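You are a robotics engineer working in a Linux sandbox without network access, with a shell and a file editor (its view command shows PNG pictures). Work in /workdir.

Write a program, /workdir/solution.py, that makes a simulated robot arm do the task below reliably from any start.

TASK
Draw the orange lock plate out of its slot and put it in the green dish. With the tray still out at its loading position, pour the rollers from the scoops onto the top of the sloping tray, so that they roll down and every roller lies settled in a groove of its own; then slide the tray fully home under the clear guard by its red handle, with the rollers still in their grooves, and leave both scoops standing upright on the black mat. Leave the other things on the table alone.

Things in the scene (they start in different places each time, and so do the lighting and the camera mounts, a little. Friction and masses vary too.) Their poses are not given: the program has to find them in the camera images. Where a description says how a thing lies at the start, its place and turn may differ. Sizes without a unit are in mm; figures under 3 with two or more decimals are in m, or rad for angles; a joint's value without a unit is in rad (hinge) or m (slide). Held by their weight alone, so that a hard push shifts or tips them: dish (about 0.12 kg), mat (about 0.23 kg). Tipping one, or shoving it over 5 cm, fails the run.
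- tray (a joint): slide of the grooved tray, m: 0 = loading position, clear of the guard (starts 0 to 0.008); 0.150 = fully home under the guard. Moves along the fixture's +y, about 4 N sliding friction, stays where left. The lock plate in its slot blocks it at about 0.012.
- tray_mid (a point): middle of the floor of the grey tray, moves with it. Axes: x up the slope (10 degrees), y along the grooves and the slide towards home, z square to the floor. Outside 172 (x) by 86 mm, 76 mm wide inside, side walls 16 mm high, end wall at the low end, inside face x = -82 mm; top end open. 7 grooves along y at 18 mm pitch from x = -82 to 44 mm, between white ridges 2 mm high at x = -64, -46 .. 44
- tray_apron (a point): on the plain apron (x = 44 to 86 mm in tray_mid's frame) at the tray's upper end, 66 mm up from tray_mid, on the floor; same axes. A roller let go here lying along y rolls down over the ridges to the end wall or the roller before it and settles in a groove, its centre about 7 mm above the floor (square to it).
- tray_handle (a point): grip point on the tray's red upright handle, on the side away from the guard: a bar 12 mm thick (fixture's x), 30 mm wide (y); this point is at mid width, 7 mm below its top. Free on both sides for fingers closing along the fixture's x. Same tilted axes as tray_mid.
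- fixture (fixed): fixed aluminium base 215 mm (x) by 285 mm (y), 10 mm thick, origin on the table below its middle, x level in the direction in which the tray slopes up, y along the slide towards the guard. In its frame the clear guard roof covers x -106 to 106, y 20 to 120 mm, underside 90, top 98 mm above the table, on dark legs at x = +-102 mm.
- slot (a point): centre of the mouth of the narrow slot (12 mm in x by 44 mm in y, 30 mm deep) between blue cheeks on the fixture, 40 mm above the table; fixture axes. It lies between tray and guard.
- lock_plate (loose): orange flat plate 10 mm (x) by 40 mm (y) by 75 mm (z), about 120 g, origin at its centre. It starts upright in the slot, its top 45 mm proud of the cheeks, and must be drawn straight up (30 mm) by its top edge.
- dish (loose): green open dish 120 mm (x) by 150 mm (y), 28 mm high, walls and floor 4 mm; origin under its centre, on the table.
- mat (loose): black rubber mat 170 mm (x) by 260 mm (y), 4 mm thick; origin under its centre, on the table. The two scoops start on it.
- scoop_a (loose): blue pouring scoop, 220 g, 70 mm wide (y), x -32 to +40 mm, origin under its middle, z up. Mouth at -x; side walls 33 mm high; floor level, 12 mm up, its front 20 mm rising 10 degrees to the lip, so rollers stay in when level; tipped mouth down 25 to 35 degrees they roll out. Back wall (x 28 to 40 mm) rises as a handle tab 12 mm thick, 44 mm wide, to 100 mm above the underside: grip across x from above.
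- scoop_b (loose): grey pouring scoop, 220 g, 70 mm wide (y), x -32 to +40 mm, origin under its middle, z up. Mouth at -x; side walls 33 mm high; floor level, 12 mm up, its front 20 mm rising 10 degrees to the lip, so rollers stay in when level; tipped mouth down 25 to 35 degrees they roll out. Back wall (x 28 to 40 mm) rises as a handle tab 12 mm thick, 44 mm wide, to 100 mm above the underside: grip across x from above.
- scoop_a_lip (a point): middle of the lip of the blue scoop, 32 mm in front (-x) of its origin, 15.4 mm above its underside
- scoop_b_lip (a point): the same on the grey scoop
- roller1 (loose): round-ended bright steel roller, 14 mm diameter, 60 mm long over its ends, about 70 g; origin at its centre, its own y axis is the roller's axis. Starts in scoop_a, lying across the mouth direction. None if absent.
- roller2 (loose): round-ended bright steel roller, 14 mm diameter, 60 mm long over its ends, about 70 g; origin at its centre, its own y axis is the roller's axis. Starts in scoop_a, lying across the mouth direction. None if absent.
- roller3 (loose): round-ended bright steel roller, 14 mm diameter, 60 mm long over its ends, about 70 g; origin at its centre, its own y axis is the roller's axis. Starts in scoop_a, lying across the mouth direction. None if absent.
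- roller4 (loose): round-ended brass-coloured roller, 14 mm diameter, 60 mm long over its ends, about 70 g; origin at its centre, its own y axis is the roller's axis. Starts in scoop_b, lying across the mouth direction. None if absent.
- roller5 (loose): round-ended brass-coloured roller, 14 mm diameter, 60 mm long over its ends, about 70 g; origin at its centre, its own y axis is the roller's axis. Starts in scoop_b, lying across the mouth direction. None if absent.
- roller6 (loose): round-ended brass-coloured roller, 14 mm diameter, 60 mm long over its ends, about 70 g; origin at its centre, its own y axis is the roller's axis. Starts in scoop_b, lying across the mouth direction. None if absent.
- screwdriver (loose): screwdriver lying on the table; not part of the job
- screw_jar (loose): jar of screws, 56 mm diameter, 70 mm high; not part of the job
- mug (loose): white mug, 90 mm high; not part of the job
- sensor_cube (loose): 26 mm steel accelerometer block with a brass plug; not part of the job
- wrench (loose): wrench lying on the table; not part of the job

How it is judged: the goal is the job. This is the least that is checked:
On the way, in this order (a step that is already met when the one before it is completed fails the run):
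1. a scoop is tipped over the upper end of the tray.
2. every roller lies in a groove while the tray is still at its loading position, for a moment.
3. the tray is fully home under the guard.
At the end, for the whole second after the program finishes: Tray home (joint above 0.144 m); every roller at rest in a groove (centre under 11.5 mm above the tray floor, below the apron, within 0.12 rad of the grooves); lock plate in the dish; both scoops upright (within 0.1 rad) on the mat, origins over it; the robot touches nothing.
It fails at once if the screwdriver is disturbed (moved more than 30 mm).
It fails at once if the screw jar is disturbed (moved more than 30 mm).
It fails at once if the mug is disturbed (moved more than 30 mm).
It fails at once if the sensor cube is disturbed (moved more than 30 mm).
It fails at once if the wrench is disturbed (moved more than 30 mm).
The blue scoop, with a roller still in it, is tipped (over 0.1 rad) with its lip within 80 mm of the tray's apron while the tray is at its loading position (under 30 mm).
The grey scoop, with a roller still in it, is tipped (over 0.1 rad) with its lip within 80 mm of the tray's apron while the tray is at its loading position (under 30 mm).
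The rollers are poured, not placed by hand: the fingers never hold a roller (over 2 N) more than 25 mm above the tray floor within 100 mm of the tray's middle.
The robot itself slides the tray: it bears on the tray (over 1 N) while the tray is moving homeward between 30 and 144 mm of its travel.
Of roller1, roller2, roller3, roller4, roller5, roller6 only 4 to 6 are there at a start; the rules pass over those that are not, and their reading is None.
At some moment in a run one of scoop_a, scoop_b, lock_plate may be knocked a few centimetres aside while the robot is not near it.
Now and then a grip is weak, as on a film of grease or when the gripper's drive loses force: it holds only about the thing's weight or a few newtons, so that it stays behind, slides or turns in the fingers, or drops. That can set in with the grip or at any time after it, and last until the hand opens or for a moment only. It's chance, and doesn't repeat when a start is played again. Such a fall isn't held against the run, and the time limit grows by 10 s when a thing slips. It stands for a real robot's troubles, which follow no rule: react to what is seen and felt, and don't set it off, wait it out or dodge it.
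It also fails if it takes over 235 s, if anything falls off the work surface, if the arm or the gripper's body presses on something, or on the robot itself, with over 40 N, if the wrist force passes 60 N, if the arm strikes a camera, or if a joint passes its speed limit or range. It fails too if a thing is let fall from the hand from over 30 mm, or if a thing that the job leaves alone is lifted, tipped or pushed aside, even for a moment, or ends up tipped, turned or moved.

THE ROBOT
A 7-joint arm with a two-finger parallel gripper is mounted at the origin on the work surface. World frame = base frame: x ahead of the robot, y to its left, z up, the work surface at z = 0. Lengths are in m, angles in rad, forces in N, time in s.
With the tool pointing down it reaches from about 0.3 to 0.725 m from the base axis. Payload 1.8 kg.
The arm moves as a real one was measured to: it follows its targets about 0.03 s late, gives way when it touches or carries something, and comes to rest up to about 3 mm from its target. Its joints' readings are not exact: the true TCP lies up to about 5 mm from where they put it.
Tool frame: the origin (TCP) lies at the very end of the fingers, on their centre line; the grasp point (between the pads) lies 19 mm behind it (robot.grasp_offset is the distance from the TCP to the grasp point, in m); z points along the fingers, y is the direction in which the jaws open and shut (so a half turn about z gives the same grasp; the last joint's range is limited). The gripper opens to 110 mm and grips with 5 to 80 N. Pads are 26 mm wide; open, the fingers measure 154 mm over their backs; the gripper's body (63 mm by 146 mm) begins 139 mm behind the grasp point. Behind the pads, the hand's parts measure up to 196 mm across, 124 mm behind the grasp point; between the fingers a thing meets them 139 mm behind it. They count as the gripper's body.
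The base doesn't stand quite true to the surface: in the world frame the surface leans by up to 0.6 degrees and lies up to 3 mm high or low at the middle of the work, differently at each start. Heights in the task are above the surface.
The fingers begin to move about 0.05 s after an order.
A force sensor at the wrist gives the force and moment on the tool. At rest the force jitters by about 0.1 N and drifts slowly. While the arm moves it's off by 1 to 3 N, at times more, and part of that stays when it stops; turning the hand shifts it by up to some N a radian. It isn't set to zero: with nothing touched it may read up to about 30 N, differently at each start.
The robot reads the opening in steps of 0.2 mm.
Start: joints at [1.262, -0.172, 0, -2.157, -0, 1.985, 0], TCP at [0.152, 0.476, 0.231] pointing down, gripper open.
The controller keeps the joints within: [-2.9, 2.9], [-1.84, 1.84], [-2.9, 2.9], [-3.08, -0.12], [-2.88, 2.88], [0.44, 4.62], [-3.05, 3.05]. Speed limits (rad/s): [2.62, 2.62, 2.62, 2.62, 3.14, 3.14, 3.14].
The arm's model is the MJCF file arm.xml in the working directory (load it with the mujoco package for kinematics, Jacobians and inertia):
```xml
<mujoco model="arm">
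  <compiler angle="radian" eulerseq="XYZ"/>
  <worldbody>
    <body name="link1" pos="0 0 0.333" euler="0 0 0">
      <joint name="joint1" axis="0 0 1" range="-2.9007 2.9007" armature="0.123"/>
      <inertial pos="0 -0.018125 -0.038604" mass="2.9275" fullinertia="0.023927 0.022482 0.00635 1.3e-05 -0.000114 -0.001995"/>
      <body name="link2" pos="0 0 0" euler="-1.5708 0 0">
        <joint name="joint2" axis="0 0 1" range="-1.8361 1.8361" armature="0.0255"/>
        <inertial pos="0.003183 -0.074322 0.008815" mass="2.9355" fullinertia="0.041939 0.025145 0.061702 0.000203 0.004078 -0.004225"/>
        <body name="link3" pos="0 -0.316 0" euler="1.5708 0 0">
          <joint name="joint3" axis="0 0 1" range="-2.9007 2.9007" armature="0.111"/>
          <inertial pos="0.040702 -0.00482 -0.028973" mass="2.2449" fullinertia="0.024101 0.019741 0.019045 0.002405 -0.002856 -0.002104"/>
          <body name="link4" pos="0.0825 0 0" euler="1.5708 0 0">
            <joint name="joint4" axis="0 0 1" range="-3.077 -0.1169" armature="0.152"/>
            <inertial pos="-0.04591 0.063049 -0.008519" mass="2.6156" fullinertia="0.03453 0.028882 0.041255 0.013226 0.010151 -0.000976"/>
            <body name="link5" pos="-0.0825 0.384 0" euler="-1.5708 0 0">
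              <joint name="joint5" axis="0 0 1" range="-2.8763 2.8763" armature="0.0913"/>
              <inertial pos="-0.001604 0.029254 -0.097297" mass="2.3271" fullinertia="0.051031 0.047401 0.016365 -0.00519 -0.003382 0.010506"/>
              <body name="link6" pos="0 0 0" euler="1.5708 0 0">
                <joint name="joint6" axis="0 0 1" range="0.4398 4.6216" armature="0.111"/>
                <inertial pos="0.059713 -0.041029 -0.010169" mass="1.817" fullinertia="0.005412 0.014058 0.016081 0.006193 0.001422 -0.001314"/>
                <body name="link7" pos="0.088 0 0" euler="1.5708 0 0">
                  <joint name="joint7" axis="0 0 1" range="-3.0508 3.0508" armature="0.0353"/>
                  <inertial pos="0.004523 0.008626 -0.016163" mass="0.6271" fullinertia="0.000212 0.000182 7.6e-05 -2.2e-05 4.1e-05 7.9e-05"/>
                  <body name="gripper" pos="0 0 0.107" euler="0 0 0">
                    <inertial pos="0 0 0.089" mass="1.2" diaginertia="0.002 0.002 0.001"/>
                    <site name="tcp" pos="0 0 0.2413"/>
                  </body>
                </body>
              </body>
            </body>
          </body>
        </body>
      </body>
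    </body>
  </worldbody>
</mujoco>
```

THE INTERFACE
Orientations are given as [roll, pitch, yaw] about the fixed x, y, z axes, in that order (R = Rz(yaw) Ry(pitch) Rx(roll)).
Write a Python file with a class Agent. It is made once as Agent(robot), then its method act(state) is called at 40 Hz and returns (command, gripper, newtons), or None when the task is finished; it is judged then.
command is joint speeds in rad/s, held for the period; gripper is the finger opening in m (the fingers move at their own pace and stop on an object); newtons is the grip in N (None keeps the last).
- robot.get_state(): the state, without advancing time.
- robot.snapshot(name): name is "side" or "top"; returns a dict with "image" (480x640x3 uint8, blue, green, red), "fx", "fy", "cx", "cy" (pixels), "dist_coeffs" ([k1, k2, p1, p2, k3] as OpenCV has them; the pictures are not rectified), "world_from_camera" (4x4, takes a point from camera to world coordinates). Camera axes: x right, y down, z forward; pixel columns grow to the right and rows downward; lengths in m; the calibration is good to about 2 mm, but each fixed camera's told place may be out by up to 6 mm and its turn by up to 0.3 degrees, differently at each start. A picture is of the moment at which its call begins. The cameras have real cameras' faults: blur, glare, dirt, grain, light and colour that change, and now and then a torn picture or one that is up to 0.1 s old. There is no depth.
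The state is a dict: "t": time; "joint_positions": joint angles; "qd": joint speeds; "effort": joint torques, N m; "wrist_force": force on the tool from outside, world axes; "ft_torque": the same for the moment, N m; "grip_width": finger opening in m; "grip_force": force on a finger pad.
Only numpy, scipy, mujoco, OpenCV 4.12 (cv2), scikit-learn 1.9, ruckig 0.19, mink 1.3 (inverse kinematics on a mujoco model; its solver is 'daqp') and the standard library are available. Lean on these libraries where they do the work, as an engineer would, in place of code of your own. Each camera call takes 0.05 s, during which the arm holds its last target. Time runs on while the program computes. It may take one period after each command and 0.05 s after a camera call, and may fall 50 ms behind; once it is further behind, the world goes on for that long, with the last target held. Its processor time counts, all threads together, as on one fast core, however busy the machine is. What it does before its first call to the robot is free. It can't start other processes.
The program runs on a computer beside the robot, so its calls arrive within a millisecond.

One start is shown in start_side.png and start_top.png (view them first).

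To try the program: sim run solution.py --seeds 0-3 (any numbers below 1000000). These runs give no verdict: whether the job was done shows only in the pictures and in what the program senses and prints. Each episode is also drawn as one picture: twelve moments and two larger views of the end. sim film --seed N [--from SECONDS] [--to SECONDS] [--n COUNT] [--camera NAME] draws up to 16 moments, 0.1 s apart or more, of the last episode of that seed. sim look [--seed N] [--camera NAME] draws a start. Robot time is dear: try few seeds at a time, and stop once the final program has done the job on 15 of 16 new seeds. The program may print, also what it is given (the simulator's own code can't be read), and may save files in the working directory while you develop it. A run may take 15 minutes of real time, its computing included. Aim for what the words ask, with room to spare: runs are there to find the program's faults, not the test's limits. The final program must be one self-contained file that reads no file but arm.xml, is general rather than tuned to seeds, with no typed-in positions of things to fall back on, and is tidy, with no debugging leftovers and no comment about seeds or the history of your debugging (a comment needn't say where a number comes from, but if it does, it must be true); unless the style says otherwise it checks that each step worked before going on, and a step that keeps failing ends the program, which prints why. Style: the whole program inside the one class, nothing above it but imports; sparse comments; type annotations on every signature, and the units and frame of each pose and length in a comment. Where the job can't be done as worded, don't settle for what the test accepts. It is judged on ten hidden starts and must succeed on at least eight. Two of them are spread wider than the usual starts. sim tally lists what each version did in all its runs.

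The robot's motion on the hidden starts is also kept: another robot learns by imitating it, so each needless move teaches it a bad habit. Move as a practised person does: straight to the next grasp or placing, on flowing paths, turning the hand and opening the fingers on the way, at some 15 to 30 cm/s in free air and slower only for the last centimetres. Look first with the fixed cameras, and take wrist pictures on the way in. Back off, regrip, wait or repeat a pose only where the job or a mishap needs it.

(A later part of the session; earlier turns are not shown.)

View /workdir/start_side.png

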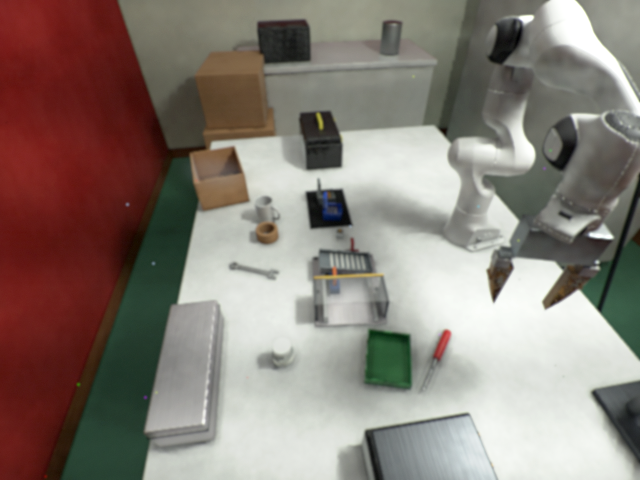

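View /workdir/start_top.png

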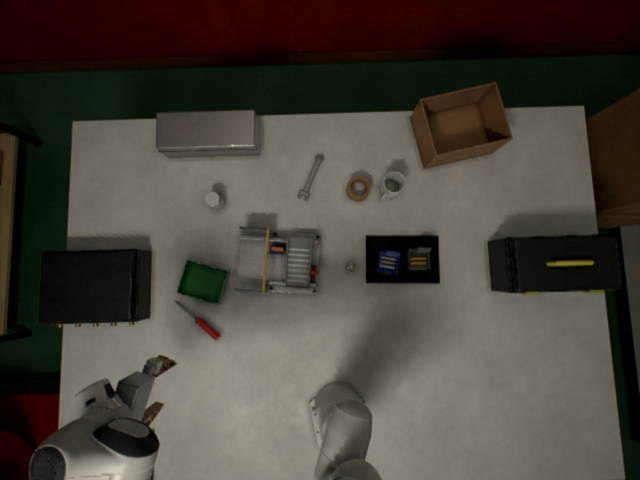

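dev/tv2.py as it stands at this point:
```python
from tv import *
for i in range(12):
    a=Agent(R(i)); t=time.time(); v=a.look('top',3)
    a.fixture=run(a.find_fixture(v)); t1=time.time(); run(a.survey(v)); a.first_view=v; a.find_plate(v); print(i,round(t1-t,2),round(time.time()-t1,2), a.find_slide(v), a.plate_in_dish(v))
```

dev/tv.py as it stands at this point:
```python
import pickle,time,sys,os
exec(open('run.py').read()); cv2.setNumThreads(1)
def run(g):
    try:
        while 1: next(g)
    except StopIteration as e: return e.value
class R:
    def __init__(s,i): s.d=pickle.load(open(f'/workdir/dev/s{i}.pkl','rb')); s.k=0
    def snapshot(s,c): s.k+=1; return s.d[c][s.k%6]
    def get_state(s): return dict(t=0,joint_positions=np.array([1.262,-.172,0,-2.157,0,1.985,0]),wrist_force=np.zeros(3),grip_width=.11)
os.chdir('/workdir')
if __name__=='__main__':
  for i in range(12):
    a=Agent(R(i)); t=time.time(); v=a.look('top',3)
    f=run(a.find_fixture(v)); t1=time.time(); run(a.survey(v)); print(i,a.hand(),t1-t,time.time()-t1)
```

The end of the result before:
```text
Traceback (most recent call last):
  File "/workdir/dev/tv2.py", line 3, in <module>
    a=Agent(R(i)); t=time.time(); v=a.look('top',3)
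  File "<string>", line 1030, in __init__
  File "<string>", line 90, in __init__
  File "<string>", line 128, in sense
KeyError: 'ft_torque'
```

```bash
cd /workdir/dev; wc -l p_*.py; sed -i 's/wrist_force=np.zeros(3),/wrist_force=np.zeros(3),ft_torque=np.zeros(3),/' tv.py; OMP_NUM_THREADS=1 python tv2.py | grep -v -e flat -e '^id'
```

```text
   30 p_dev.py
   67 p_head.py
  327 p_job.py
  225 p_mot.py
  398 p_vis.py
 1047 total
0.00 fixture [ 0.6686  0.1804 -0.1987  0.0061] 0.4868921939875548 0.4882679879665375
0.00 scoop 14 (([ 0.523 , -0.1165, -0.1052]), (0.6707999577638205)) 0.8127444386482239
0.00 scoop 4 (([ 0.5065, -0.2282,  0.125 ]), (0.6646794322229206)) 0.8202028274536133
0.00 loads {14: 3, 4: 3}
0.00 plate ((0.43), (([ 0.7124,  0.1615,  0.01  ,  0.    ,  0.    , -0.51  ]), ([0.01 , 0.04 , 0.075])))
0.00 orange px 0
0 1.83 1.71 0.007000000000000034 False
0.00 fixture [0.4211 0.0189 0.178  0.0038] 0.6098895481255713 0.6402069926261902
0.00 scoop 14 (([ 0.4577, -0.4049,  0.0109]), (0.6096629008127441)) 0.8377681970596313
0.00 scoop 4 (([ 0.4747, -0.295 ,  0.0945]), (0.5821124664865086)) 0.7715350985527039
0.00 loads {14: 3, 4: 3}
0.00 plate ((0.5185185185185185), (([0.4633, 0.0104, 0.01  , 0.    , 0.    , 0.3367]), ([0.01 , 0.04 , 0.075])))
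0.00 orange px 0
1 1.94 1.68 0.010000000000000037 False
0.00 fixture [ 0.5088  0.0394 -0.1632  0.0042] 0.5489021137386717 0.6469385027885437
0.00 scoop 14 (([ 0.5301, -0.3929,  0.036 ]), (0.5676532043226044)) 0.806542158126831
0.00 scoop 4 (([ 0.5283, -0.2844,  0.04  ]), (0.5445916392085)) 0.7439141869544983
0.00 loads {14: 3, 4: 2}
0.00 plate ((0.6883116883116883), (([ 0.5482,  0.0131,  0.01  ,  0.    ,  0.    , -0.1855]), ([0.01 , 0.04 , 0.075])))
0.00 orange px 0
2 2.2 1.66 0.010000000000000037 False
0.00 fixture [0.5203 0.0902 0.0312 0.0025] 0.5660715072518099 0.6294133067131042
0.00 scoop 14 (([ 0.5713, -0.1935, -0.264 ]), (0.6101780586286877)) 0.7943246960639954
0.00 scoop 4 (([ 0.5849, -0.3171,  0.0954]), (0.5792987421061231)) 0.769996702671051
0.00 loads {14: 3, 4: 3}
0.00 plate ((0.5526315789473685), (([0.5615, 0.0777, 0.01  , 0.    , 0.    , 0.0327]), ([0.01 , 0.04 , 0.075])))
0.00 orange px 0
3 2.01 1.87 0.006000000000000033 False
0.00 fixture [ 0.5642  0.1184 -0.1752  0.0069] 0.49783778887671293 0.5696858167648315
0.00 scoop 14 (([ 0.4985, -0.2092,  0.192 ]), (0.6583293106677615)) 0.7986434102058411
0.00 scoop 4 (([ 0.5103, -0.3169,  0.1054]), (0.6669517621970054)) 0.6313149333000183
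0.00 loads {14: 3, 4: 1}
0.00 plate ((0.47058823529411764), (([0.6072, 0.0941, 0.01  , 0.    , 0.    , 0.1537]), ([0.01 , 0.04 , 0.075])))
0.00 orange px 0
4 2.1 1.31 0.009000000000000036 False
0.00 fixture [ 0.5313  0.1142 -0.092   0.0019] 0.6210488215453178 0.7165709733963013
0.00 scoop 14 (([ 0.448 , -0.2849, -0.0149]), (0.6519494103062534)) 0.786675214767456
0.00 scoop 4 (([ 0.4636, -0.173 ,  0.033 ]), (0.645968981643795)) 0.7721534371376038
0.00 loads {14: 3, 4: 3}
0.00 plate ((0.44), (([ 0.5738,  0.0939,  0.01  ,  0.    ,  0.    , -0.3614]), ([0.01 , 0.04 , 0.075])))
0.00 orange px 0
5 1.9 1.25 0.006000000000000033 False
0.00 fixture [ 0.5481 -0.0116 -0.0514  0.0089] 0.5431855950593294 0.6010101437568665
0.00 scoop 14 (([ 0.5362, -0.3983, -0.063 ]), (0.5968252801650253)) 0.8050004839897156
0.00 scoop 4 (([ 0.5544, -0.272 , -0.0071]), (0.6044714296529741)) 0.7156901359558105
0.00 loads {14: 3, 4: 1}
0.00 plate ((0.8072289156626506), (([ 0.5914, -0.0288,  0.01  ,  0.    ,  0.    ,  0.056 ]), ([0.01 , 0.04 , 0.075])))
0.00 orange px 0
6 1.71 2.02 0.01400000000000004 False
0.00 fixture [ 0.5159 -0.0085 -0.1085  0.004 ] 0.5825646946075573 0.645980715751648
0.00 scoop 14 (([ 0.4415, -0.3107, -0.0084]), (0.6222997107752753)) 0.7703009247779846
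0.00 scoop 4 (([ 0.4182, -0.4301, -0.0721]), (0.6058632821732622)) 0.6889439225196838
0.00 loads {14: 3, 4: 2}
0.00 plate ((0.4936708860759494), (([ 0.5556, -0.0269,  0.01  ,  0.    ,  0.    , -0.0484]), ([0.01 , 0.04 , 0.075])))
0.00 orange px 0
7 1.83 1.29 0.010000000000000037 False
0.00 fixture [0.4855 0.1777 0.1118 0.0109] 0.5351313407289566 0.5601931810379028
0.00 scoop 14 (([ 0.4372, -0.4316,  0.0912]), (0.5618959804038117)) 0.544953465461731
0.00 scoop 4 (([ 0.4702, -0.3123, -0.267 ]), (0.5392798468009237)) 0.5574483871459961
0.00 loads {14: 3, 4: 2}
0.00 plate ((0.8536585365853658), (([ 0.5297,  0.17  ,  0.01  ,  0.    ,  0.    , -0.0036]), ([0.01 , 0.04 , 0.075])))
0.00 orange px 0
8 1.24 1.56 0.012000000000000038 False
0.00 fixture [0.5434 0.1106 0.1063 0.008 ] 0.5274541954134375 0.6399140357971191
0.00 scoop 14 (([ 0.59  , -0.2259, -0.1296]), (0.5928473803555212)) 0.7795445322990417
0.00 scoop 4 (([ 0.5905, -0.3307,  0.1058]), (0.5329854663237201)) 0.8136408925056458
0.00 loads {14: 2, 4: 3}
0.00 plate ((0.4805194805194805), (([0.5888, 0.0983, 0.01  , 0.    , 0.    , 0.0607]), ([0.01 , 0.04 , 0.075])))
0.00 orange px 0
9 1.63 1.44 0.011000000000000038 False
0.00 fixture [ 0.5353  0.031  -0.147   0.0053] 0.6294724053018355 0.6436571478843689
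0.00 scoop 14 (([ 0.5557, -0.36  , -0.201 ]), (0.644609962267646)) 0.834392786026001
0.00 scoop 4 (([ 0.5594, -0.2464, -0.0836]), (0.6785158943412091)) 0.8119438290596008
0.00 loads {14: 3, 4: 3}
0.00 plate ((0.5694444444444444), (([0.577 , 0.0099, 0.01  , 0.    , 0.    , 0.0172]), ([0.01 , 0.04 , 0.075])))
0.00 orange px 0
10 1.75 1.56 0.010000000000000037 False
0.00 fixture [ 0.5973  0.1405 -0.1869  0.0038] 0.5625854369090815 0.6873828768730164
0.00 scoop 14 (([ 0.4828, -0.2799,  0.2268]), (0.6565085456789463)) 0.7423923015594482
0.00 scoop 4 (([ 0.4956, -0.1586, -0.0155]), (0.6349376239597513)) 0.606131911277771
0.00 loads {14: 2, 4: 2}
0.00 plate ((0.5287356321839081), (([ 0.6406,  0.121 ,  0.01  ,  0.    ,  0.    , -0.651 ]), ([0.01 , 0.04 , 0.075])))
0.00 orange px 0
11 1.82 1.36 0.006000000000000033 False
```

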